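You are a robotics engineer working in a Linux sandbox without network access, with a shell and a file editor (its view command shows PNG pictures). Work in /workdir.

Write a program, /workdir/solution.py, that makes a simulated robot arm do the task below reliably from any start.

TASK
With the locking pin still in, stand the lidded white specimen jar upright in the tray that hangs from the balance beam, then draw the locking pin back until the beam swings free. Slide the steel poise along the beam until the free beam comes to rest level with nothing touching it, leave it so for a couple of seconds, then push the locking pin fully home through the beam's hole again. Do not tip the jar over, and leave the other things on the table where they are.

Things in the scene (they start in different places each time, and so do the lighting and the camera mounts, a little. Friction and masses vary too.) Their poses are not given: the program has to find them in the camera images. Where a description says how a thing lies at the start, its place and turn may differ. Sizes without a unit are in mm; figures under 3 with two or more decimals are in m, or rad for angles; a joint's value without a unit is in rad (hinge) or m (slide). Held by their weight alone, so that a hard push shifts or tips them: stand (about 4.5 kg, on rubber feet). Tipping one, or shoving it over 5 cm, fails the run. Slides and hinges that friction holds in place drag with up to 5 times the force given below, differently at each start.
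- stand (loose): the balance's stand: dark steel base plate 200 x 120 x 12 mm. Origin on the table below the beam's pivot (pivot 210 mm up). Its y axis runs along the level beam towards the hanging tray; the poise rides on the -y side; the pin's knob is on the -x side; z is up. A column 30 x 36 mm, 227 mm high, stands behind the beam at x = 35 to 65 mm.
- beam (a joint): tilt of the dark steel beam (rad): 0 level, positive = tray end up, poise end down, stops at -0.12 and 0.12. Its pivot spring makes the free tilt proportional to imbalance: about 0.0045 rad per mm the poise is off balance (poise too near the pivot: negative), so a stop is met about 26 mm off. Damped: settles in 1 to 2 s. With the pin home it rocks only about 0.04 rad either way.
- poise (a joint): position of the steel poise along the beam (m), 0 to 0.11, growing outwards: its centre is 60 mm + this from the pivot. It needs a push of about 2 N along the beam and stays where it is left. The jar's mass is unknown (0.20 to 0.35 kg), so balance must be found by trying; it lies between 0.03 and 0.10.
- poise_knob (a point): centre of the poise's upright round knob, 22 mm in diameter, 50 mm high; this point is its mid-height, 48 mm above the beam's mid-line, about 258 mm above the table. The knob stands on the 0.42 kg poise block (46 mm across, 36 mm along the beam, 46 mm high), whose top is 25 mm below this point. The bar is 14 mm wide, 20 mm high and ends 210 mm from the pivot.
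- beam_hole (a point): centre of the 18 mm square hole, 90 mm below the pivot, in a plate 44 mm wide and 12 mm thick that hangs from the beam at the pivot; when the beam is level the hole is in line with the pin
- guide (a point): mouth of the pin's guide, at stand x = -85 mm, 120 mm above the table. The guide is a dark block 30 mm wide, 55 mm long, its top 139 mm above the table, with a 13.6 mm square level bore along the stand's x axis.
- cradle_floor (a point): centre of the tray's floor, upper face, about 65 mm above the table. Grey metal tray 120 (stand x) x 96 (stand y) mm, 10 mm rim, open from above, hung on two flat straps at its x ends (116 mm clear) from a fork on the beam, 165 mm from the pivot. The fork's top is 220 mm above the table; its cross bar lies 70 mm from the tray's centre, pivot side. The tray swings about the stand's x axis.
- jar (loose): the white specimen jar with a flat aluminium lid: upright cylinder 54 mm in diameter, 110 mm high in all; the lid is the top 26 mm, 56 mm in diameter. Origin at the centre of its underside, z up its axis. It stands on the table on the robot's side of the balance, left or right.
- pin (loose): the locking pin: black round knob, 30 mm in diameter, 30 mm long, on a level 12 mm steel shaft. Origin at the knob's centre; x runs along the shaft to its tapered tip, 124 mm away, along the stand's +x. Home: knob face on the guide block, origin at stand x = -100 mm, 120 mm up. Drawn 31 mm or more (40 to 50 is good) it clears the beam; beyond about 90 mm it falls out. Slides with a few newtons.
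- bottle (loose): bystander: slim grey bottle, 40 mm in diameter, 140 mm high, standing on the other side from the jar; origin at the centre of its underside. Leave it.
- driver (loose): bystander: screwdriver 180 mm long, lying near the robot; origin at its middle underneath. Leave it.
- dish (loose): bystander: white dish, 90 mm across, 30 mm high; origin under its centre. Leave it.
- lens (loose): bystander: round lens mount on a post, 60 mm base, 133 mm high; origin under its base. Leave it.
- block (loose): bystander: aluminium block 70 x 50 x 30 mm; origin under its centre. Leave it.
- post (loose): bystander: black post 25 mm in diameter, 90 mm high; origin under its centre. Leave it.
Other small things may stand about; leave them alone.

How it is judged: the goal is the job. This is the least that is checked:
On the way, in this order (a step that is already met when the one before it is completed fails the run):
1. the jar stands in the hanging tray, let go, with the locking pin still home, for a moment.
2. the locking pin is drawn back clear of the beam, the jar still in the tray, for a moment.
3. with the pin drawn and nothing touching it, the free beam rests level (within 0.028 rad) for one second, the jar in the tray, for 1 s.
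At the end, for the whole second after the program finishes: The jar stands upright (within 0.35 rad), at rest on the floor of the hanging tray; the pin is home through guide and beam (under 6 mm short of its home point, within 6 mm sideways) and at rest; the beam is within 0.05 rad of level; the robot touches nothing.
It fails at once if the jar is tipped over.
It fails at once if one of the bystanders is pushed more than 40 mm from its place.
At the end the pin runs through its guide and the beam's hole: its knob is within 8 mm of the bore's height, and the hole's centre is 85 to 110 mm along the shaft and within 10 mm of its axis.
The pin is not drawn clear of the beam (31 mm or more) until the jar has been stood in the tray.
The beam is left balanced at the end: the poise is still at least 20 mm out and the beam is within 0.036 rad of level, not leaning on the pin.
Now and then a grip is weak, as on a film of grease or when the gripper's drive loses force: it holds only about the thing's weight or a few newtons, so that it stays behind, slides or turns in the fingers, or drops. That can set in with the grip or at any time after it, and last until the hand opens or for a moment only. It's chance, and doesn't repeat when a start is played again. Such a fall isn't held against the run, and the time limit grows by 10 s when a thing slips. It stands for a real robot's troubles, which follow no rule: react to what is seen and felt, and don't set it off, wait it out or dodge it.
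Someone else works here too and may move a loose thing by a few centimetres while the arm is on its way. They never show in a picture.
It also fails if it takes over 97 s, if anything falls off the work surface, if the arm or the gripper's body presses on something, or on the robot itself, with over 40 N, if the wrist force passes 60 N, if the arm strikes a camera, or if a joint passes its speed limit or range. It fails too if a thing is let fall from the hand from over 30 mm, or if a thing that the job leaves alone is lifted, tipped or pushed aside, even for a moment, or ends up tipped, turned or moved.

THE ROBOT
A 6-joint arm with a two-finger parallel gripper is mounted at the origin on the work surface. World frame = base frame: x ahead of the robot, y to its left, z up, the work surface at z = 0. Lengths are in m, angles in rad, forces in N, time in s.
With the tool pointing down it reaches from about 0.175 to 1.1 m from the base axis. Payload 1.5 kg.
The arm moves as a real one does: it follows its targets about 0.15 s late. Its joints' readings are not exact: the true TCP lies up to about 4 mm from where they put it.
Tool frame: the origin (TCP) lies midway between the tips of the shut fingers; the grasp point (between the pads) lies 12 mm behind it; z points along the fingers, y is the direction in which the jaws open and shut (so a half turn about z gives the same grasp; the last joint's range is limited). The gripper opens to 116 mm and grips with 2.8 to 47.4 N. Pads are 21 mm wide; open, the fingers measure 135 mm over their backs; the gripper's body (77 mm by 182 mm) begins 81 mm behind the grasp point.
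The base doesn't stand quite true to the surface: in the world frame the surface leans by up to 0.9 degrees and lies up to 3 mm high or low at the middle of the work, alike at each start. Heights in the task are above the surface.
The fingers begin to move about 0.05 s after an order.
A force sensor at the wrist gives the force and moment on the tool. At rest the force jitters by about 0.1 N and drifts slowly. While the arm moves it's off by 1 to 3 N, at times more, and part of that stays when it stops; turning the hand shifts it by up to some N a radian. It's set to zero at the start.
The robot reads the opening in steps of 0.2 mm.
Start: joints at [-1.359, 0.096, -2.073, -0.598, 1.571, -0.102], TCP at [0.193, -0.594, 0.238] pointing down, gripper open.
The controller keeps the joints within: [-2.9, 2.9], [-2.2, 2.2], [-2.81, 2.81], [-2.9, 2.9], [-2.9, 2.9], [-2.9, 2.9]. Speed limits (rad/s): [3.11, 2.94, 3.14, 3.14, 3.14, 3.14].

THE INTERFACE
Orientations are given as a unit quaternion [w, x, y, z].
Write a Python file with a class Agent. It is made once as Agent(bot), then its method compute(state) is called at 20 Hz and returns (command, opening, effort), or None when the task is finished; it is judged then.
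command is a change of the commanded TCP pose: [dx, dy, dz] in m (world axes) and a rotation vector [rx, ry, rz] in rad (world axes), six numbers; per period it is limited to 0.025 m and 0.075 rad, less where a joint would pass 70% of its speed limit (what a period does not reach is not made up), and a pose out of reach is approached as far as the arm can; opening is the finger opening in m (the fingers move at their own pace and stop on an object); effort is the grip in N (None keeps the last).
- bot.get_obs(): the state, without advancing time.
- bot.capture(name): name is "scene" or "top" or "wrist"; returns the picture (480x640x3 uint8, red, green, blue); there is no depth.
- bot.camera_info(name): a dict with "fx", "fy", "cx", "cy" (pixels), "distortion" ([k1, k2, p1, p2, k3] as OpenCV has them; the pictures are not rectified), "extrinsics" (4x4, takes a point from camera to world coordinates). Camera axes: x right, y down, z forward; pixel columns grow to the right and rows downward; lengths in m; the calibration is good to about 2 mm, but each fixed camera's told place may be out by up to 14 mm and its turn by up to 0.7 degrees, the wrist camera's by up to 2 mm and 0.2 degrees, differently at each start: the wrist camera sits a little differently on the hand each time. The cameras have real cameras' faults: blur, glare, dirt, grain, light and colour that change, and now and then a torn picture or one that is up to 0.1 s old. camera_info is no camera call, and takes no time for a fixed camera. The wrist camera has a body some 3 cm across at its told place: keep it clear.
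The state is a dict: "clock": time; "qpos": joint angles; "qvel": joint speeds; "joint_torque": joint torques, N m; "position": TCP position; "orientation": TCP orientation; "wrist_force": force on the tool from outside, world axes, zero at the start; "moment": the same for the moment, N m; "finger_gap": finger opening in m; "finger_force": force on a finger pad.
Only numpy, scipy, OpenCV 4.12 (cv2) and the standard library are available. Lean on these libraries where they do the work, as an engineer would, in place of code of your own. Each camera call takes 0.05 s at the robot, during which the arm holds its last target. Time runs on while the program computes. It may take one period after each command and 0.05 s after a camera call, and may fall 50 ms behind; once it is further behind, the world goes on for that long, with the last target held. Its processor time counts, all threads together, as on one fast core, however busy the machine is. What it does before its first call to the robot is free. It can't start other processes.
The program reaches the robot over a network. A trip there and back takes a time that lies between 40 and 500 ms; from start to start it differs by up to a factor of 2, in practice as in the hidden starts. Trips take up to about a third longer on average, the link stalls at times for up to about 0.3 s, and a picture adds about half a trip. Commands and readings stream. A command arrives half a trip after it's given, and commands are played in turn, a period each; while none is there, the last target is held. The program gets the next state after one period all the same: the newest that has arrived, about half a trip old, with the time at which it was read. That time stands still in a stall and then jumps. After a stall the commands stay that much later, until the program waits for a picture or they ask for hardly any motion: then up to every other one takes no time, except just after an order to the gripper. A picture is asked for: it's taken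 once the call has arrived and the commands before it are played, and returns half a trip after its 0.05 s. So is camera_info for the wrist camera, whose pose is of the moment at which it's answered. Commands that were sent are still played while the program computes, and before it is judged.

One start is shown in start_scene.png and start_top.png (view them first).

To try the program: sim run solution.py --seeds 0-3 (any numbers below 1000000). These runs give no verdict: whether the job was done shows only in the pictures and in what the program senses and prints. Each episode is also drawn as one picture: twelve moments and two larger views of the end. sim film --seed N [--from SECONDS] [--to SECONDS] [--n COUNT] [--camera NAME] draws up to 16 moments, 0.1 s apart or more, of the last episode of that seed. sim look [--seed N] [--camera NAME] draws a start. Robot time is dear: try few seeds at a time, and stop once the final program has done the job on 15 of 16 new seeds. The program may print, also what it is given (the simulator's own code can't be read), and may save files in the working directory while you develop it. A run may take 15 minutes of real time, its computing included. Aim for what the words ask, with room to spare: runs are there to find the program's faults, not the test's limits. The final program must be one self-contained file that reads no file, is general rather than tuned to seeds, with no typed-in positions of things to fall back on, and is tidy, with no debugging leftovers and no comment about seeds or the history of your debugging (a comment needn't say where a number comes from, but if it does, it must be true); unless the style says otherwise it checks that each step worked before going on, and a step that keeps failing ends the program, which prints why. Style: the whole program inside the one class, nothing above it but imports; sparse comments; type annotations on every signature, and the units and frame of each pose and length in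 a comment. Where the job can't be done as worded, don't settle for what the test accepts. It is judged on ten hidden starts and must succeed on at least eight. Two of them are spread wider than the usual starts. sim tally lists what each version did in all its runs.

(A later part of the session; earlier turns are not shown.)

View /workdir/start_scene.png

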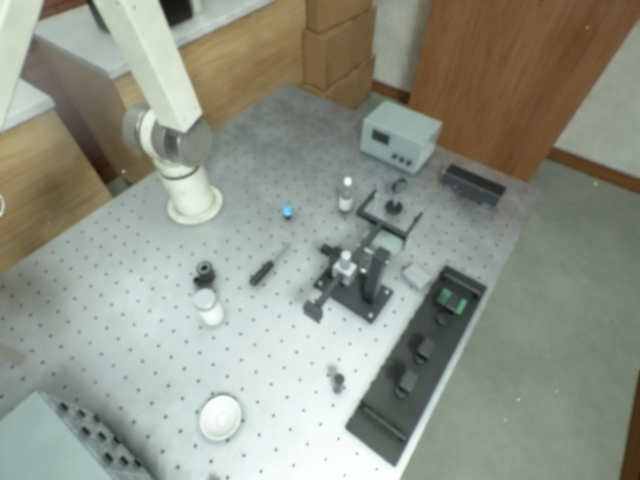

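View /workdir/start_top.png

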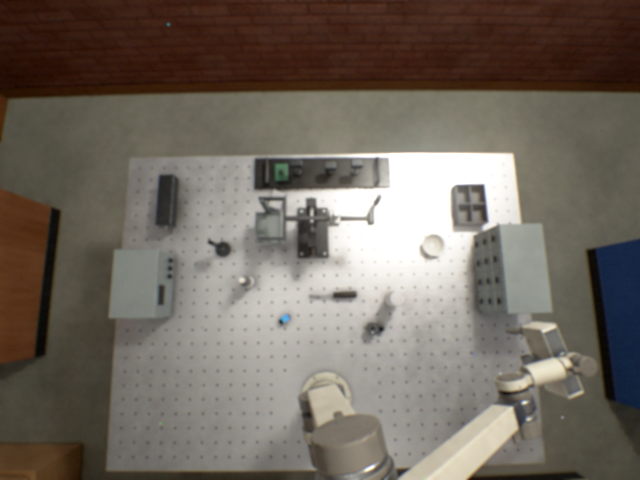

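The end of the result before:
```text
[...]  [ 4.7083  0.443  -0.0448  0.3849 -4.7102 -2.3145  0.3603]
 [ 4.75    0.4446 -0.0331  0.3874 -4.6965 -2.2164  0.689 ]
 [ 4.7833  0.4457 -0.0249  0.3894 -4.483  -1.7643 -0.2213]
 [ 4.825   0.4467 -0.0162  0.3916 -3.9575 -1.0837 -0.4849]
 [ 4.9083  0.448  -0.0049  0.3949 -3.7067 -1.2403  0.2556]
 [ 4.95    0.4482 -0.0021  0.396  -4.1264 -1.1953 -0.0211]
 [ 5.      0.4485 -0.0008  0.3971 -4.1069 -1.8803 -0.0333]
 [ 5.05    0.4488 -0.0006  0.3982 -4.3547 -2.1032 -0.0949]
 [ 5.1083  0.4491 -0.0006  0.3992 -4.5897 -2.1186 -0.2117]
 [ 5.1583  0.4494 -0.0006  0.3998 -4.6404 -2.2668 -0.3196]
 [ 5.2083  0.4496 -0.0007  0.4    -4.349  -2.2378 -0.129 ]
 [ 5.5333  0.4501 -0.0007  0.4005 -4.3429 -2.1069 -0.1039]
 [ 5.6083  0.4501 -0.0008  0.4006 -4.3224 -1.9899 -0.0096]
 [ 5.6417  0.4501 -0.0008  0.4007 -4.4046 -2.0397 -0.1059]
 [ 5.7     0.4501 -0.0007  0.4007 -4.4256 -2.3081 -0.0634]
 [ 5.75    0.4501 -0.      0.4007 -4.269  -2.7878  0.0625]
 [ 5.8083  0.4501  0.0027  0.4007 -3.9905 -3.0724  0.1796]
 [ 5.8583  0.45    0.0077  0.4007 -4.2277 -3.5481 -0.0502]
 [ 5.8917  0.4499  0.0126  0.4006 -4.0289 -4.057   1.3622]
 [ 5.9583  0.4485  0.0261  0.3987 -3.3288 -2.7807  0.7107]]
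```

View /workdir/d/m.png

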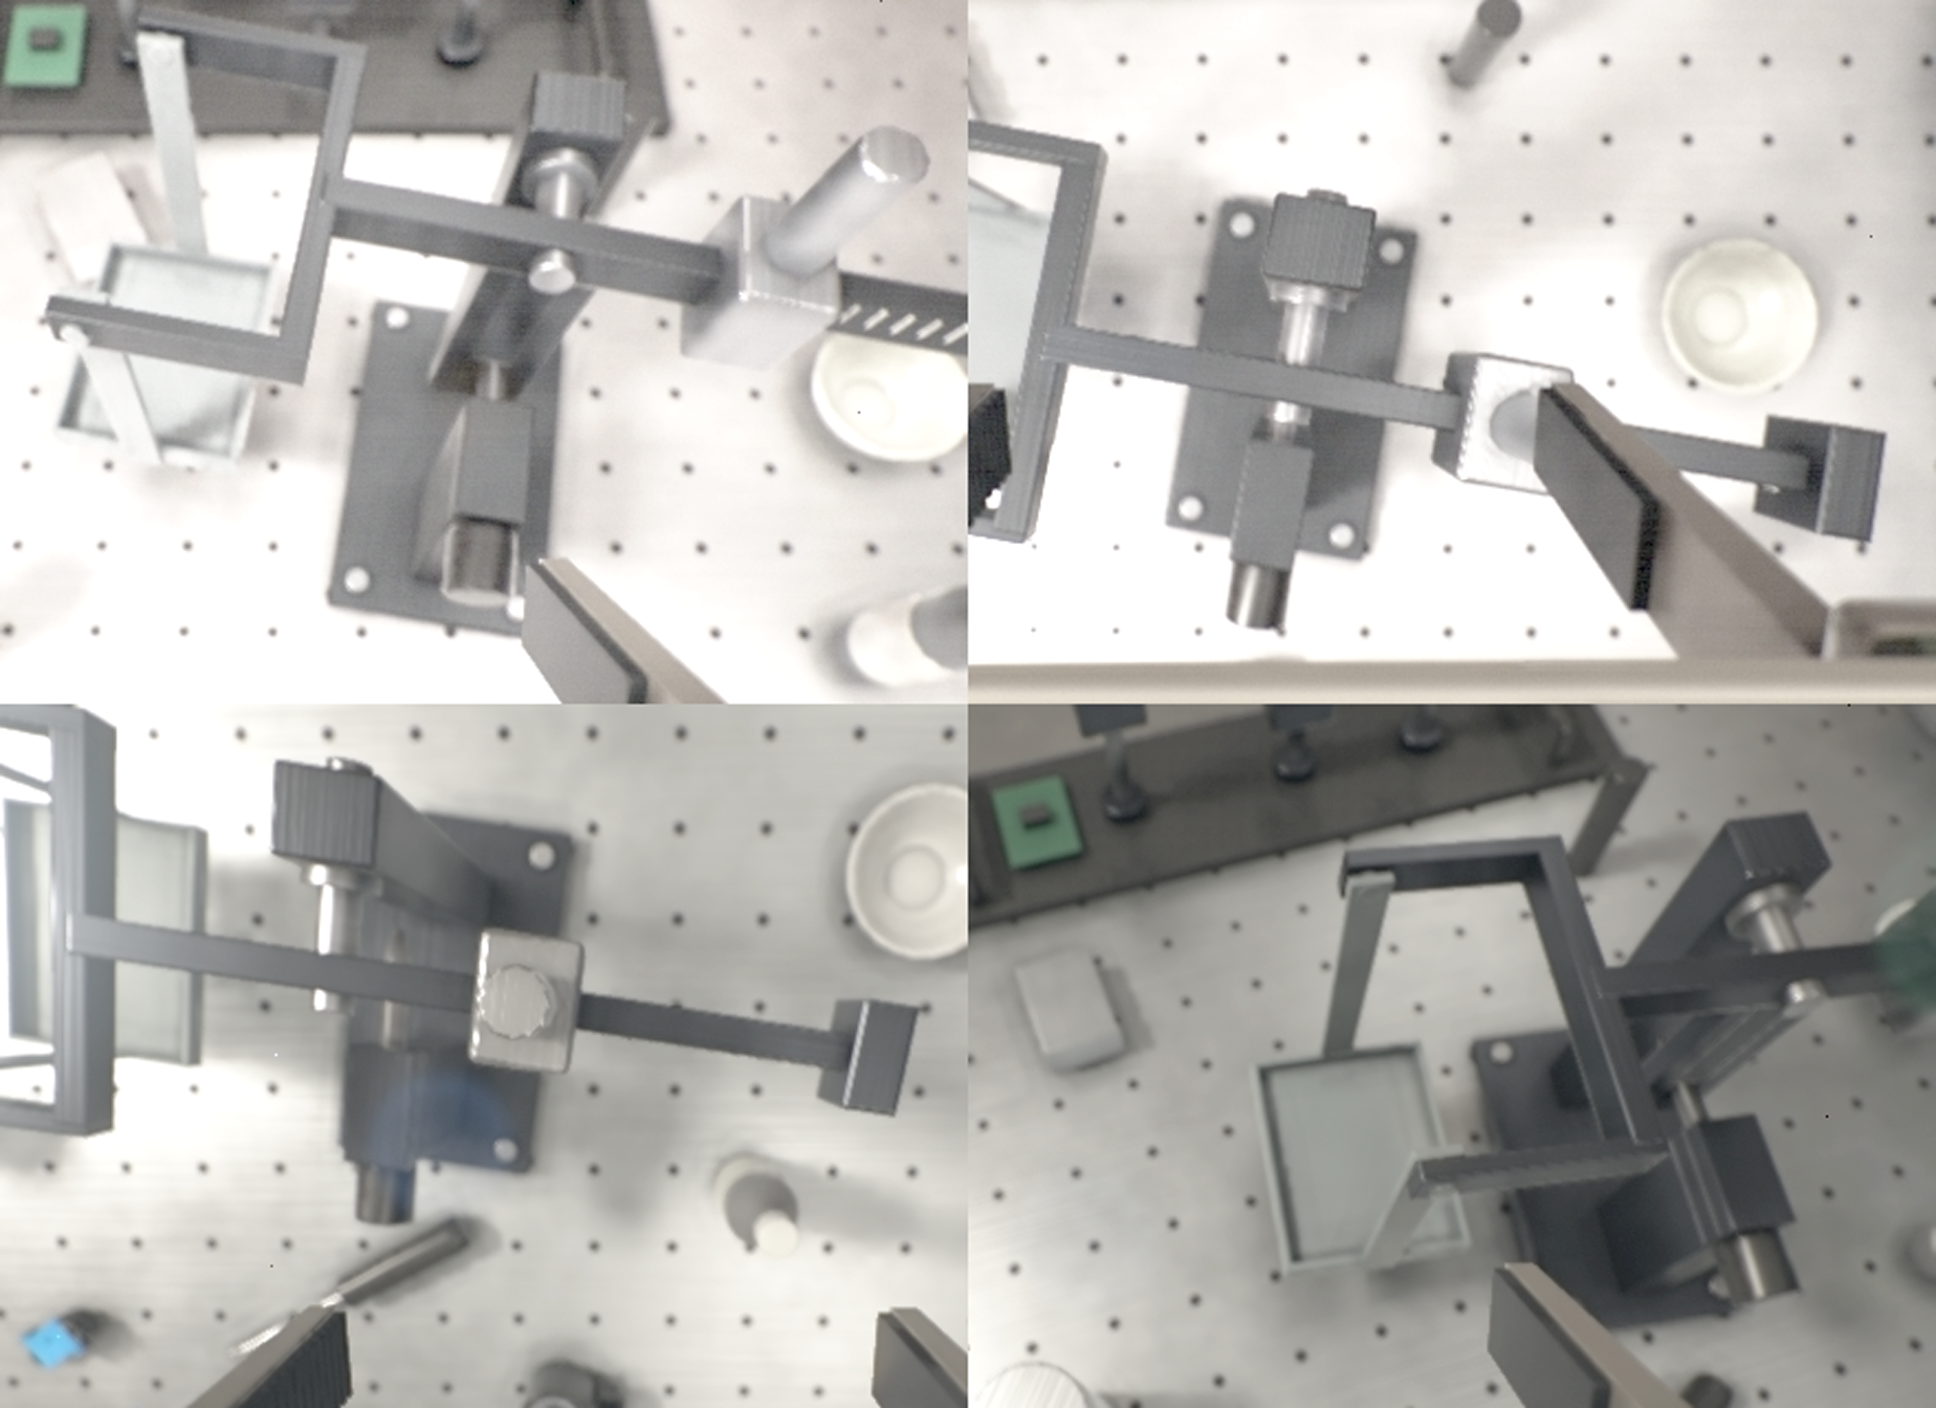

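```bash
cd /workdir; cat > vis.py <<'E'
import cv2, numpy as np
from scipy.spatial.transform import Rotation as Rot
class V:
    STAND,BEAM,POISE,TRAY,PIN=range(5)
    PARTS=[
     ("base",0,-1,(-115,85,-60,60,0,12)),
     ("column",0,-1,(35,65,-18,18,12,227)),
     ("guide",0,-1,(-85,-30,-15,15,12,139)),
     ("axle",0,0,(-18,35,-6,6,204,216)),
     ("bar",1,-1,(-7,7,-210,95,-10,10)),
     ("stop",1,-1,(-17,17,-218,-202,-17,17)),
     ("cross",1,-1,(-70,70,89,101,-10,10)),
     ("armA",1,-1,(-70,-62,101,173,-10,10)),
     ("armB",1,-1,(62,70,101,173,-10,10)),
     ("plate",1,-1,(-6,6,-22,22,-112,-10)),
     ("block",2,-1,(-23,23,-18,18,-23,23)),
     ("knob",2,2,(-11,11,-11,11,23,73)),
     ("tray",3,-1,(-60,60,-48,48,-148,-135)),
     ("strapA",3,-1,(-61,-58,-8,8,-135,5)),
     ("strapB",3,-1,(58,61,-8,8,-135,5)),
     ("pin",4,0,(-15,15,-15,15,-15,15)),
     ("shaft",4,0,(70,118,-6,6,-6,6)),
    ]
    def __init__(s): s.build(np.array([p[3] for p in s.PARTS],float))
    def build(s,dims):
        s.dims=dims; rows=[]
        for i,(_,body,axis,_) in enumerate(s.PARTS):
            n=4 if axis<0 else 16; ax=2 if axis<0 else axis
            ang=2*np.pi*np.arange(n)/n
            face=np.roll(np.c_[np.cos(ang),np.sin(ang),0*ang],ax-2,1)
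            corner=(face+np.roll(face,1,0))/(1+np.cos(2*np.pi/n))*(1 if n==4 else .99)
            up=np.eye(3)[ax]; half=(dims[i,1::2]-dims[i,::2])/2
            E=[]
            for k in range(n):
                E.append((corner[k]-up,corner[k]+up,face[k],face[k-1],n==4))
                for sg in(1,-1): E.append((corner[k]+sg*up,corner[(k+1)%n]+sg*up,face[k],sg*up,True))
            for a,b,f1,f2,sharp in E:
                m=max(1,int(np.linalg.norm((b-a)*half)/s.step))
                for t in (np.arange(m)+.5)/m: rows.append(np.r_[i,body,sharp,a+(b-a)*t,(b-a)/np.linalg.norm(b-a),f1,f2])
        r=np.array(rows); s.part=r[:,0].astype(int); s.body=r[:,1].astype(int); s.sharp=r[:,2]>0
        s.unit,s.dir,s.f1,s.f2=r[:,3:6],r[:,6:9],r[:,9:12],r[:,12:15]
        s.setdims(dims)
    step=6
    def setdims(s,dims):
        s.dims=dims; s.mid=(dims[:,1::2]+dims[:,::2])/2000; s.half=(dims[:,1::2]-dims[:,::2])/2000
        s.local=s.mid[s.part]+s.unit*s.half[s.part]
    def frames(s,q):
        R=Rot.from_euler('ZYX',q[[5,4,3]]).as_matrix(); Rb=R@Rot.from_rotvec([q[6],0,0]).as_matrix(); Rt=R@Rot.from_rotvec([q[9],0,0]).as_matrix()
        pv=q[:3]+R[:,2]*.21
        return np.array([R,Rb,Rb,Rt,R]),np.array([q[:3],pv,pv-Rb[:,1]*(.06+q[7]),pv+Rb[:,1]*.165,q[:3]+R@[-.1-q[8],0,.12]])
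    def world(s,q,idx):
        R,t=s.frames(q); b=s.body[idx]
        return np.einsum('nij,nj->ni',R[b],s.local[idx])+t[b]
    def project(s,v,P):
        c=(P-v['T'][:3,3])@v['T'][:3,:3]
        return c[...,:2]/np.maximum(c[...,2:],.01)*v['f']+v['c']
    def view(s,name,im,ci,st):
        K=np.array([[ci['fx'],0,ci['cx']],[0,ci['fy'],ci['cy']],[0,0,1]])
        g=cv2.undistort(cv2.cvtColor(im,cv2.COLOR_RGB2GRAY),K,np.array(ci['distortion']))
        L=cv2.GaussianBlur(np.log(g.astype('f4')+20),(0,0),.9)
        v=dict(T=np.array(ci['extrinsics']),f=K[[0,1],[0,1]],c=K[:2,2],L=L,im=cv2.undistort(im,K,np.array(ci['distortion'])))
        m=np.zeros(g.shape,'u1'); m[6:-6,6:-6]=1
        if name=='wrist':
            m[392:]=0
            R=Rot.from_quat(st['orientation'],scalar_first=True); h=st['finger_gap']/2
            for sg in(1,-1):
                P=np.array([[x*w,sg*(h+y),z] for x in(1,-1) for z,w,ys in((.003,.013,(-.003,.012)),(-.085,.017,(-.003,.022))) for y in ys])
                cv2.fillConvexPoly(m,cv2.convexHull(s.project(v,R.apply(P)+st['position']).astype('i4')),0)
        v['m']=m; return v
    def visible(s,v,q):
        R,t=s.frames(q); eye=v['T'][:3,3]; e=np.einsum('bij,bi->bj',R,eye-t)
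        ray=e[s.body]-s.local
        a=(ray*s.f1).sum(1)>0; b=(ray*s.f2).sum(1)>0
        idx=np.flatnonzero((a!=b)|(a&b&s.sharp)); P=s.world(q,idx); uv=s.project(v,P)
        ok=cv2.remap(v['m'],uv[None].astype('f4'),None,cv2.INTER_NEAREST)[0]>0
        for i,p in enumerate(s.PARTS):
            bd=p[1]; o=(P-t[bd])@R[bd]-s.mid[i]; d=e[bd]-s.mid[i]-o
            h=s.half[i]+.0002
            t1=(-h-o)/d; t2=(h-o)/d
            ok&=(s.part[idx]==i)|(np.maximum(np.minimum(t1,t2).max(1),0)>np.maximum(t1,t2).min(1)-.002)
        idx,P,uv=idx[ok],P[ok],uv[ok]
        tg=s.project(v,P+.001*np.einsum('nij,nj->ni',R[s.body[idx]],s.dir[idx]))-uv
        n=np.c_[-tg[:,1],tg[:,0]]/np.linalg.norm(tg,axis=1)[:,None]
        return idx,uv,n,(a!=b)[idx]
    def search(s,v,uv,n,r):
        k=np.arange(-r-2,r+2.1,1.); tg=np.c_[n[:,1],-n[:,0]]
        pr=sum(cv2.remap(v['L'],(uv[:,None]+o*tg[:,None]+k[None,:,None]*n[:,None]).astype('f4'),None,cv2.INTER_LINEAR,borderMode=cv2.BORDER_REPLICATE) for o in(-2,0,2))/3
        g=np.abs(pr[:,2:]-pr[:,:-2])/2; l,c,rr=g[:,:-2],g[:,1:-1],g[:,2:]; k=k[2:-2]
        sc=np.where((c>=l)&(c>rr),c/(c+.04),0)*np.exp(-.5*(k/(.6*r))**2)
        j=sc.argmax(1); i=np.arange(len(j)); l,c,rr=l[i,j],c[i,j],rr[i,j]
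        off=k[j]+np.clip(.5*(l-rr)/np.minimum(l-2*c+rr,-1e-9),-.5,.5)
        return off,np.where((sc[i,j]>0)&(c>.008),c/(c+.04),0)
    def fit(s,views,q,sig,radii=(12,8,6,4,3,3)):
        q0=q.copy(); q=q.copy()
        for r in radii:
            A=[];B=[];W=[]
            for v in views:
                idx,uv,n,sil=s.visible(v,q); off,w=s.search(v,uv,n,r)
                A.append(np.array([((s.project(v,s.world(q+d,idx))-uv)*n).sum(1)/1e-5 for d in np.eye(10)*1e-5]).T);B.append(off);W.append(w*np.where(sil,1,.4))
            A=np.vstack(A);B=np.concatenate(B);W=np.concatenate(W);d=np.zeros(10)
            for _ in range(4):
                w=W/(1+((B-A@d)/(r/4))**2)/9
                d=np.linalg.solve(A.T@(A*w[:,None])+np.diag(1/sig**2),A.T@(w*B)+(q0-q)/sig**2)
            q+=d
        return q,np.mean((W>0)&(abs(B-A@d)<1.2))
    def coarse(s,v,centre,span,yaws):
        px=.003; n=int((span+.25)/px); g=np.arange(-n,n+1)*px; m=int(.25/px)
        X,Y=np.meshgrid(g+centre[0],g+centre[1]); layers=[]
        for z,names in((.212,('bar','stop','cross','armA','armB')),(.012,('base',))):
            uv=s.project(v,np.dstack([X,Y,0*X+z])).astype('f4')
            I=cv2.remap(v['L'],uv,None,cv2.INTER_LINEAR); M=cv2.remap(v['m'],uv,None,cv2.INTER_NEAREST)
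            I=cv2.GaussianBlur(I,(0,0),.8)
            G=np.dstack([cv2.Sobel(I,-1,1,0),cv2.Sobel(I,-1,0,1)])/8; G*=(M/(np.linalg.norm(G,axis=2)+.04))[...,None]
            T=np.zeros((2*m+1,)*2,'f4')
            for p in s.PARTS:
                if p[0] in names:
                    b=np.round(np.array(p[3])/1000/px).astype(int)+m; T[b[2]:b[3]+1,b[0]:b[1]+1]=-1
            layers.append((G,cv2.GaussianBlur(T,(0,0),1)))
        best=(-1,)
        for yaw in yaws:
            sc=0
            for G,T in layers:
                D=-(cv2.Sobel(G[...,0],-1,1,0)+cv2.Sobel(G[...,1],-1,0,1))/8
                sc=sc+cv2.matchTemplate(D,cv2.warpAffine(T,cv2.getRotationMatrix2D((m,m),-np.degrees(yaw),1),T.shape),cv2.TM_CCORR)
            _,mx,_,(i,j)=cv2.minMaxLoc(sc)
            if mx>best[0]: best=(mx,X[j+m,i+m],Y[j+m,i+m],yaw)
        return best
    def draw(s,v,q):
        im=(255*(v['im'][:,:,::-1]/255)**.7).astype('u1'); im[v['m']==0]//=2; im=cv2.resize(im,None,fx=2,fy=2,interpolation=cv2.INTER_CUBIC)
        idx,uv,n,sil=s.visible(v,q)
        for p,k in zip(uv,sil): cv2.circle(im,tuple(np.round((p*2+.5)*8).astype(int)),10,(0,0,255) if k else (0,255,0),-1,cv2.LINE_AA,3)
        return im
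E
cat > cal.py <<'E'
import pickle,time,sys
from vis import *
np.set_printoptions(precision=4,suppress=True,linewidth=160)
s=V(); D=[]
sig=np.array([.05,.05,.005,.02,.02,.1,.02,.02,.0001,.01])
for i in range(3):
    pics,_=pickle.load(open(f'd/sv{i}.pkl','rb')); vs=[s.view(*p) for p in pics]
    t=time.time();b=s.coarse(vs[0],(.55,0),.25,np.arange(-.6,.61,.04));print(b,time.time()-t)
    b=s.coarse(vs[8],b[1:3],.05,b[3]+np.arange(-.08,.081,.02));print(b)
    q=np.array([b[1],b[2],0,0,0,b[3],.04,.005,0,0])
    t=time.time();q,ql=s.fit(vs[2:],q,sig);print(q,ql,time.time()-t); D.append([vs[2:],q])
cv2.imwrite('d/m0.png',np.vstack([np.hstack([s.draw(D[i][0][j],D[i][1])[:800,200:1150] for i,j in r]) for r in(((2,4),(2,6)),((1,0),(0,3)))]))
for r in (8,6,6,4,4,3,3,3,3):
    A=[];B=[];W=[];dims=s.dims.copy();nd=dims.size
    for k,(vs,q) in enumerate(D):
        for v in vs:
            idx,uv,n,sil=s.visible(v,q); off,w=s.search(v,uv,n,r)
            J=np.zeros((len(idx),30+nd+3))
            J[:,k*10:k*10+10]=np.array([((s.project(v,s.world(q+d,idx))-uv)*n).sum(1)/1e-5 for d in np.eye(10)*1e-5]).T
            for c in range(6):
                d=dims.copy();d[:,c]+=.01;s.setdims(d)
                J[np.arange(len(idx)),30+s.part[idx]*6+c]=((s.project(v,s.world(q,idx))-uv)*n).sum(1)/.01
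            s.setdims(dims);A.append(J);B.append(off);W.append(w*np.where(sil,1,.4))
    A=np.vstack(A);B=np.concatenate(B);W=np.concatenate(W);d=np.zeros(A.shape[1])
    ds=np.array([[.05 if p[0] in('column','pin','knob') else 5]*6 for p in s.PARTS]); ds[4,[0,1,4,5]]=.05; ds[2,[0,1,2,3,5]]=.05; ds[10]=.05
    S=np.r_[np.tile(sig,3),ds.ravel(),1,1,1]; pr=np.r_[np.zeros(30),(np.array([p[3] for p in s.PARTS])-dims).ravel(),0,0,0]
    for _ in range(4):
        w=W/(1+((B-A@d)/(r/4))**2)/9
        d=np.linalg.solve(A.T@(A*w[:,None])+np.diag(1/S**2),A.T@(w*B)+pr/S**2)
    for k in range(3): D[k][1]=D[k][1]+d[k*10:k*10+10]
    s.setdims(dims+d[30:-3].reshape(-1,6))
for p,d in zip(s.PARTS,s.dims): print(p[0],d.round(1))
for vs,q in D:
    print(q)
    for v in vs: print('   ',*s.fit([v],q,sig*[1,1,1,.001,.001,1,1,1,1,1],(6,4,3,3)))
cv2.imwrite('d/m1.png',np.vstack([np.hstack([s.draw(D[i][0][j],D[i][1])[:800,200:1150] for i,j in r]) for r in(((2,4),(2,6)),((1,0),(0,3)))]))
E
OMP_NUM_THREADS=1 python3 cal.py
```

View /workdir/d/m1.png

```text
(251.00250244140625, np.float64(0.5830000000000001), np.float64(0.063), np.float64(0.1600000000000007)) 1.093832015991211
(216.8079071044922, np.float64(0.5950000000000001), np.float64(0.045), np.float64(0.1400000000000007))
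[ 0.5949  0.0487  0.0029  0.0115 -0.015   0.1544  0.0236 -0.0019 -0.      0.0037] 0.4321518611893816 0.5174932479858398
(276.7353820800781, np.float64(0.517), np.float64(-0.12), np.float64(-0.1599999999999996)) 1.048948049545288
(199.46510314941406, np.float64(0.517), np.float64(-0.12), np.float64(-0.09999999999999958))
[ 0.519  -0.1187 -0.0005  0.0152 -0.0268 -0.1144  0.0316  0.0082 -0.     -0.0014] 0.3478659935750344 0.6857030391693115
(273.213134765625, np.float64(0.562), np.float64(-0.111), np.float64(-0.19999999999999962)) 1.0863385200500488
(195.0421600341797, np.float64(0.562), np.float64(-0.111), np.float64(-0.1599999999999996))
[ 0.5592 -0.1089  0.0007  0.0028 -0.0118 -0.1761  0.035   0.0083  0.      0.0024] 0.4150209024073807 0.5432379245758057
base [-105.7   94.8  -61.2   59.5   -0.8    7.7]
column [ 35.  65. -18.  18.  12. 227.]
guide [-85.  -30.  -15.   15.   10.5 139. ]
axle [-14.2  34.   -6.9   7.3 202.  211.2]
bar [  -7.     7.  -210.    95.4  -10.    10. ]
stop [ -19.1   20.1 -210.9 -204.5  -19.    17.5]
cross [-71.4  71.7  84.3  95.3 -10.8   8.8]
armA [-71.7 -65.   99.2 175.3  -8.2  11.9]
armB [ 64.2  71.7  99.1 175.7  -8.8  10.3]
plate [  -4.8    7.6  -22.1   21.2 -115.7  -10. ]
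block [-23.  23. -18.  18. -23.  23.]
knob [-11.  11. -11.  11.  23.  73.]
tray [ -58.2   57.9  -47.5   46.  -151.9 -137.6]
strapA [ -60.9  -59.8   -7.9   10.2 -134.7    3. ]
strapB [  61.1   61.6   -7.7   10.2 -137.6    7.7]
pin [-15.  15. -15.  15. -15.  15.]
shaft [ 74.3 120.6  -2.3   6.1  -5.6   4.9]
[ 0.5951  0.0487  0.0045 -0.0045 -0.0182  0.1583  0.0502  0.001  -0.0001  0.0018]
    [ 0.595   0.0456  0.0065 -0.0045 -0.0182  0.159   0.0516 -0.0015 -0.0001  0.0018] 0.37282229965156793
    [ 0.595   0.0485  0.0058 -0.0045 -0.0182  0.1569  0.0464  0.0004 -0.0001 -0.0012] 0.709070796460177
    [ 0.595   0.0481  0.0043 -0.0045 -0.0182  0.1549  0.0447  0.0021 -0.0001  0.0054] 0.6517857142857143
    [ 0.5957  0.0494  0.0034 -0.0045 -0.0182  0.1598  0.0563  0.0008 -0.0001 -0.0003] 0.7460159362549801
    [ 0.595   0.0475  0.0054 -0.0045 -0.0182  0.1613  0.0518  0.0009 -0.0001 -0.    ] 0.6954206602768903
    [ 0.5942  0.0479  0.0043 -0.0045 -0.0182  0.1648  0.049   0.0012 -0.0001  0.0026] 0.6101871101871101
    [ 0.5948  0.0494  0.0042 -0.0045 -0.0182  0.158   0.0527  0.0008 -0.0001  0.0002] 0.6231231231231231
    [ 0.5949  0.049   0.0042 -0.0045 -0.0182  0.157   0.0516  0.0004 -0.0001 -0.0005] 0.7006109979633401
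    [ 0.5963  0.0488  0.0036 -0.0045 -0.0182  0.1602  0.0507  0.0014 -0.0001  0.0017] 0.6983050847457627
[ 0.511  -0.1182  0.0036  0.0004 -0.0187 -0.1507  0.0534  0.0114 -0.0001 -0.0015]
    [ 0.5113 -0.1179  0.0036  0.0004 -0.0187 -0.1497  0.0475  0.0115 -0.0001 -0.0023] 0.729064039408867
    [ 0.5109 -0.1184  0.0044  0.0004 -0.0187 -0.1503  0.0531  0.0109 -0.0001 -0.0008] 0.704521556256572
    [ 0.5094 -0.122  -0.0013  0.0004 -0.0187 -0.1543  0.0526  0.0114 -0.0001 -0.0074] 0.5811051693404634
    [ 0.51   -0.1175  0.0027  0.0004 -0.0187 -0.1502  0.0611  0.0144 -0.0001 -0.0026] 0.7148058252427184
    [ 0.5112 -0.1191  0.0029  0.0004 -0.0187 -0.1501  0.0607  0.0123 -0.0001  0.0001] 0.7075773745997865
    [ 0.5121 -0.1182  0.0029  0.0004 -0.0187 -0.1501  0.0561  0.0117 -0.0001  0.0008] 0.7358078602620087
    [ 0.5107 -0.1172  0.0032  0.0004 -0.0187 -0.1552  0.0493  0.0123 -0.0001 -0.0001] 0.75
    [ 0.5101 -0.1179  0.0032  0.0004 -0.0187 -0.154   0.0502  0.0114 -0.0001 -0.0026] 0.5767097966728281
    [ 0.5128 -0.1182  0.0021  0.0004 -0.0187 -0.1468  0.0532  0.0135 -0.0001  0.0004] 0.8078703703703703
[ 0.5594 -0.1084  0.0048  0.0018 -0.0214 -0.1761  0.0509  0.0133 -0.      0.0029]
    [ 0.5595 -0.1083  0.0052  0.0018 -0.0214 -0.1766  0.055   0.0158 -0.      0.0008] 0.6915351506456241
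    [ 0.5594 -0.1087  0.0042  0.0018 -0.0214 -0.1761  0.0472  0.0167 -0.      0.0056] 0.7261774370208105
    [ 0.5592 -0.1077  0.0051  0.0018 -0.0214 -0.1757  0.0463  0.0133 -0.      0.0066] 0.5276595744680851
    [ 0.5595 -0.1072  0.0042  0.0018 -0.0214 -0.17    0.0631  0.0192 -0.      0.0016] 0.6205357142857143
    [ 0.5597 -0.1094  0.0044  0.0018 -0.0214 -0.1741  0.059   0.0167 -0.      0.0002] 0.696652719665272
    [ 0.5598 -0.1087  0.0046  0.0018 -0.0214 -0.1724  0.0547  0.0165 -0.     -0.0007] 0.688622754491018
    [ 0.5592 -0.1076  0.0051  0.0018 -0.0214 -0.1789  0.0474  0.0176 -0.      0.0033] 0.7577903682719547
    [ 0.5594 -0.109   0.0038  0.0018 -0.0214 -0.1757  0.0499  0.0133 -0.      0.0033] 0.6449704142011834
    [ 0.5612 -0.1086  0.0016  0.0018 -0.0214 -0.1748  0.0575  0.0173 -0.     -0.001 ] 0.5560407569141194
```

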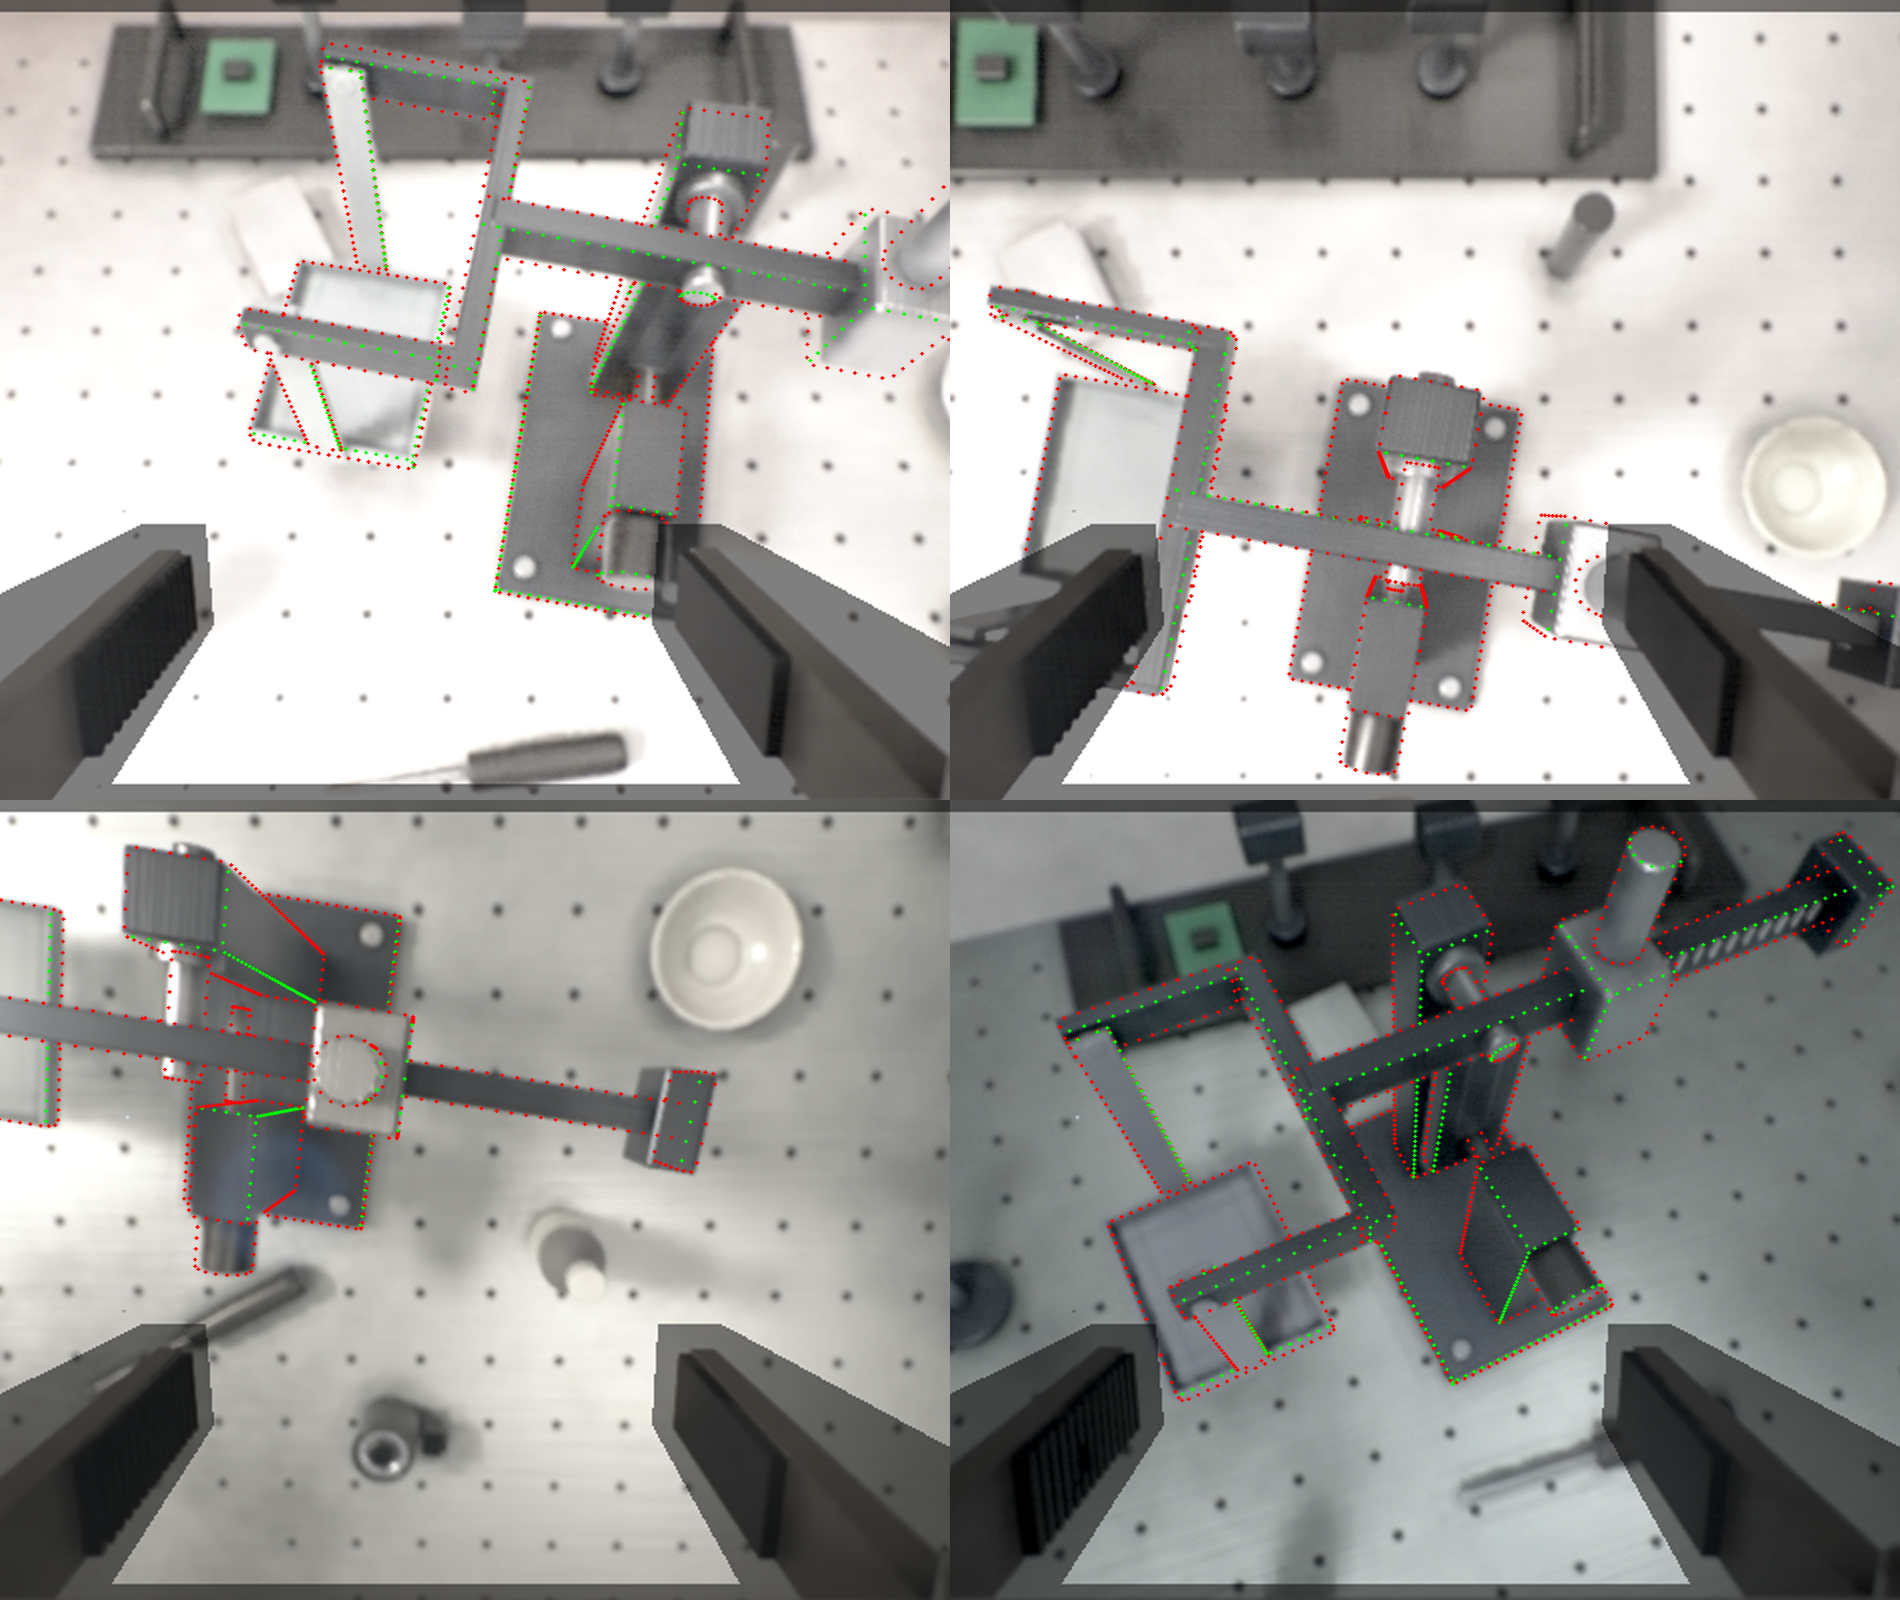

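```bash
cd /workdir; python3 - <<'E'
import re
t=open('vis.py').read()
t=t.replace("(-115,85,-60,60,0,12)","(-105,95,-60,60,0,12)").replace("(-17,17,-218,-202,-17,17)","(-18,18,-210,-196,-18,18)").replace("(-70,70,89,101,-10,10)","(-71,71,85,95,-10,10)").replace("(-70,-62,101,173,-10,10)","(-71,-63,95,175,-10,10)").replace("(62,70,101,173,-10,10)","(63,71,95,175,-10,10)").replace("(-7,7,-210,95,-10,10)","(-7,7,-196,85,-10,10)").replace("-8,8,-135,5","-9,9,-135,5").replace("(-18,35,-6,6,204,216)","(-20,35,-6,6,204,216)")
t=t.replace("L=cv2.GaussianBlur(np.log(g.astype('f4')+20),(0,0),.9)","L=cv2.GaussianBlur(g.astype('f4'),(0,0),.8)")
t=t.replace("g=np.abs(pr[:,2:]-pr[:,:-2])/2;","g=np.abs(pr[:,2:]-pr[:,:-2])/2/(pr.mean(1)[:,None]+20);")
t=t.replace("I=cv2.remap(v['L'],uv,None,cv2.INTER_LINEAR);","I=np.log(20+cv2.remap(v['L'],uv,None,cv2.INTER_LINEAR));")
open('vis.py','w').write(t)
t=open('cal.py').read()
t=t.replace(".04,.005,0,0])",".045,[0.001,.012,.017][i],0,0])").replace("ds[10]=.05","ds[10]=.5;ds[0]=.3").replace("[b[1],b[2],0,0,0,","[b[1],b[2],0.003,0,-.012,").replace("q,ql=s.fit(vs[2:],q,sig)","q,ql=s.fit(vs[2:],q,sig,(12,12,8,8,6,6,4,3))").replace("[:800,200:1150]","[:800,300:1280]")
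open('cal.py','w').write(t)
E
OMP_NUM_THREADS=1 python3 cal.py
```

View /workdir/d/m1.png

```text
(292.89654541015625, np.float64(0.5800000000000001), np.float64(0.066), np.float64(0.1600000000000007)) 0.9720067977905273
(262.41168212890625, np.float64(0.5950000000000001), np.float64(0.048), np.float64(0.1400000000000007))
[ 0.5944  0.0481  0.0037 -0.005  -0.0143  0.1589  0.0457  0.0007 -0.     -0.0018] 0.5569769151595354 0.6962060928344727
(335.69683837890625, np.float64(0.517), np.float64(-0.114), np.float64(-0.1599999999999996)) 1.045623779296875
(240.88311767578125, np.float64(0.511), np.float64(-0.117), np.float64(-0.13999999999999957))
[ 0.5106 -0.1186  0.0034 -0.0025 -0.0164 -0.152   0.0491  0.0117 -0.     -0.0042] 0.579060485108996 0.6822617053985596
(313.1328125, np.float64(0.562), np.float64(-0.108), np.float64(-0.19999999999999962)) 0.9779489040374756
(239.17559814453125, np.float64(0.559), np.float64(-0.108), np.float64(-0.1599999999999996))
[ 0.5588 -0.1087  0.0043  0.0007 -0.0182 -0.1752  0.0491  0.0172  0.     -0.0046] 0.5745880312228968 0.6907453536987305
base [-105.1   95.   -60.2   60.1   -0.    11.9]
column [ 35.  65. -18.  18.  12. 227.]
guide [-85.  -30.  -15.   15.   10.6 139. ]
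axle [-14.   35.   -7.9   6.7 202.  215.6]
bar [  -7.    7. -196.   89.  -10.   10.]
stop [ -19.6   19.7 -210.9 -191.   -19.1   18.4]
cross [-71.7  71.9  84.   95.  -11.2   8.9]
armA [-72.2 -64.5  95.9 175.1  -7.6  10.7]
armB [ 64.   71.8  95.  175.7  -8.6  10.6]
plate [  -4.8    6.8  -22.6   21.2 -116.1  -10. ]
block [-22.7  22.4 -17.7  17.7 -22.9  22.8]
knob [-11.  11. -11.  11.  23.  73.]
tray [ -58.5   58.4  -47.7   46.5 -151.8 -137.1]
strapA [ -61.2  -59.7   -7.9   10.1 -134.5    2.8]
strapB [  58.5   61.8   -8.1    9.3 -137.3    6.8]
pin [-15.  15. -15.  15. -15.  15.]
shaft [ 75.2 117.6  -0.7   5.   -3.6   5.7]
[ 0.5944  0.048   0.0042 -0.0077 -0.0143  0.1589  0.0546  0.0011 -0.      0.0028]
    [ 0.593   0.0477  0.005  -0.0077 -0.0143  0.1826  0.0569  0.0006 -0.      0.0028] 0.5141843971631206
    [ 0.5944  0.0479  0.0056 -0.0077 -0.0143  0.1578  0.0509  0.0007 -0.     -0.0005] 0.7052752293577982
    [ 0.5942  0.0478  0.0046 -0.0077 -0.0143  0.1589  0.0505  0.0019 -0.      0.0038] 0.6606498194945848
    [ 0.5946  0.0489  0.0038 -0.0077 -0.0143  0.1598  0.0589  0.0009 -0.     -0.0001] 0.7607361963190185
    [ 0.5942  0.0468  0.0055 -0.0077 -0.0143  0.1587  0.0529  0.0009 -0.     -0.0004] 0.7312961011591148
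    [ 0.5937  0.0474  0.0041 -0.0077 -0.0143  0.1611  0.052   0.0013 -0.      0.0032] 0.6610169491525424
    [ 0.5942  0.0485  0.0043 -0.0077 -0.0143  0.159   0.0581  0.0006 -0.     -0.    ] 0.6487730061349694
    [ 0.5942  0.0486  0.004  -0.0077 -0.0143  0.1576  0.0576  0.0005 -0.      0.0006] 0.7679324894514767
    [ 0.5955  0.0481  0.0034 -0.0077 -0.0143  0.1568  0.0537  0.0013 -0.      0.0017] 0.7564322469982847
[ 0.5106 -0.1185  0.0037 -0.0022 -0.0169 -0.1508  0.0566  0.0117 -0.     -0.0007]
    [ 0.5109 -0.1182  0.0037 -0.0022 -0.0169 -0.1513  0.0518  0.012  -0.     -0.0042] 0.7139240506329114
    [ 0.5104 -0.1187  0.0047 -0.0022 -0.0169 -0.1514  0.0559  0.0108 -0.      0.001 ] 0.7294994675186368
    [ 0.5095 -0.1187  0.0033 -0.0022 -0.0169 -0.1528  0.0603  0.0117 -0.     -0.0063] 0.5900735294117647
    [ 0.5096 -0.1173  0.003  -0.0022 -0.0169 -0.1488  0.0643  0.0137 -0.     -0.    ] 0.7271604938271605
    [ 0.5107 -0.1193  0.003  -0.0022 -0.0169 -0.1512  0.0622  0.0125 -0.      0.0009] 0.7311827956989247
    [ 0.5115 -0.1186  0.0034 -0.0022 -0.0169 -0.1523  0.0559  0.0118 -0.      0.0012] 0.7225244831338411
    [ 0.5105 -0.1176  0.0036 -0.0022 -0.0169 -0.1531  0.0538  0.0118 -0.      0.0013] 0.7586750788643533
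    [ 0.5093 -0.1185  0.0028 -0.0022 -0.0169 -0.1566  0.0542  0.0117 -0.     -0.0004] 0.6830188679245283
    [ 0.5116 -0.1183  0.0014 -0.0022 -0.0169 -0.1501  0.0665  0.0119 -0.      0.0012] 0.8009259259259259
[ 0.5588 -0.1087  0.0047 -0.0009 -0.0183 -0.1757  0.0552  0.0173 -0.      0.0035]
    [ 0.5588 -0.1091  0.0053 -0.0009 -0.0183 -0.1756  0.0648  0.0161 -0.      0.0014] 0.7232142857142857
    [ 0.5586 -0.1089  0.0048 -0.0009 -0.0183 -0.1761  0.0547  0.0167 -0.      0.0042] 0.7456331877729258
    [ 0.5582 -0.1078  0.005  -0.0009 -0.0183 -0.1752  0.0578  0.0173 -0.      0.005 ] 0.5919282511210763
    [ 0.5589 -0.1071  0.004  -0.0009 -0.0183 -0.1706  0.0663  0.0193 -0.     -0.0002] 0.6545039908779932
    [ 0.559  -0.1095  0.0046 -0.0009 -0.0183 -0.1744  0.0614  0.0177 -0.     -0.    ] 0.7248677248677249
    [ 0.5588 -0.1093  0.005  -0.0009 -0.0183 -0.1719  0.0609  0.0166 -0.     -0.0012] 0.7424849699398798
    [ 0.5586 -0.108   0.005  -0.0009 -0.0183 -0.1771  0.0529  0.0175 -0.      0.0036] 0.7997054491899853
    [ 0.5587 -0.1089  0.0036 -0.0009 -0.0183 -0.1771  0.0548  0.0173 -0.      0.0027] 0.7012012012012012
    [ 0.5608 -0.1089  0.0015 -0.0009 -0.0183 -0.1735  0.0602  0.0178 -0.     -0.0015] 0.573082489146165
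```

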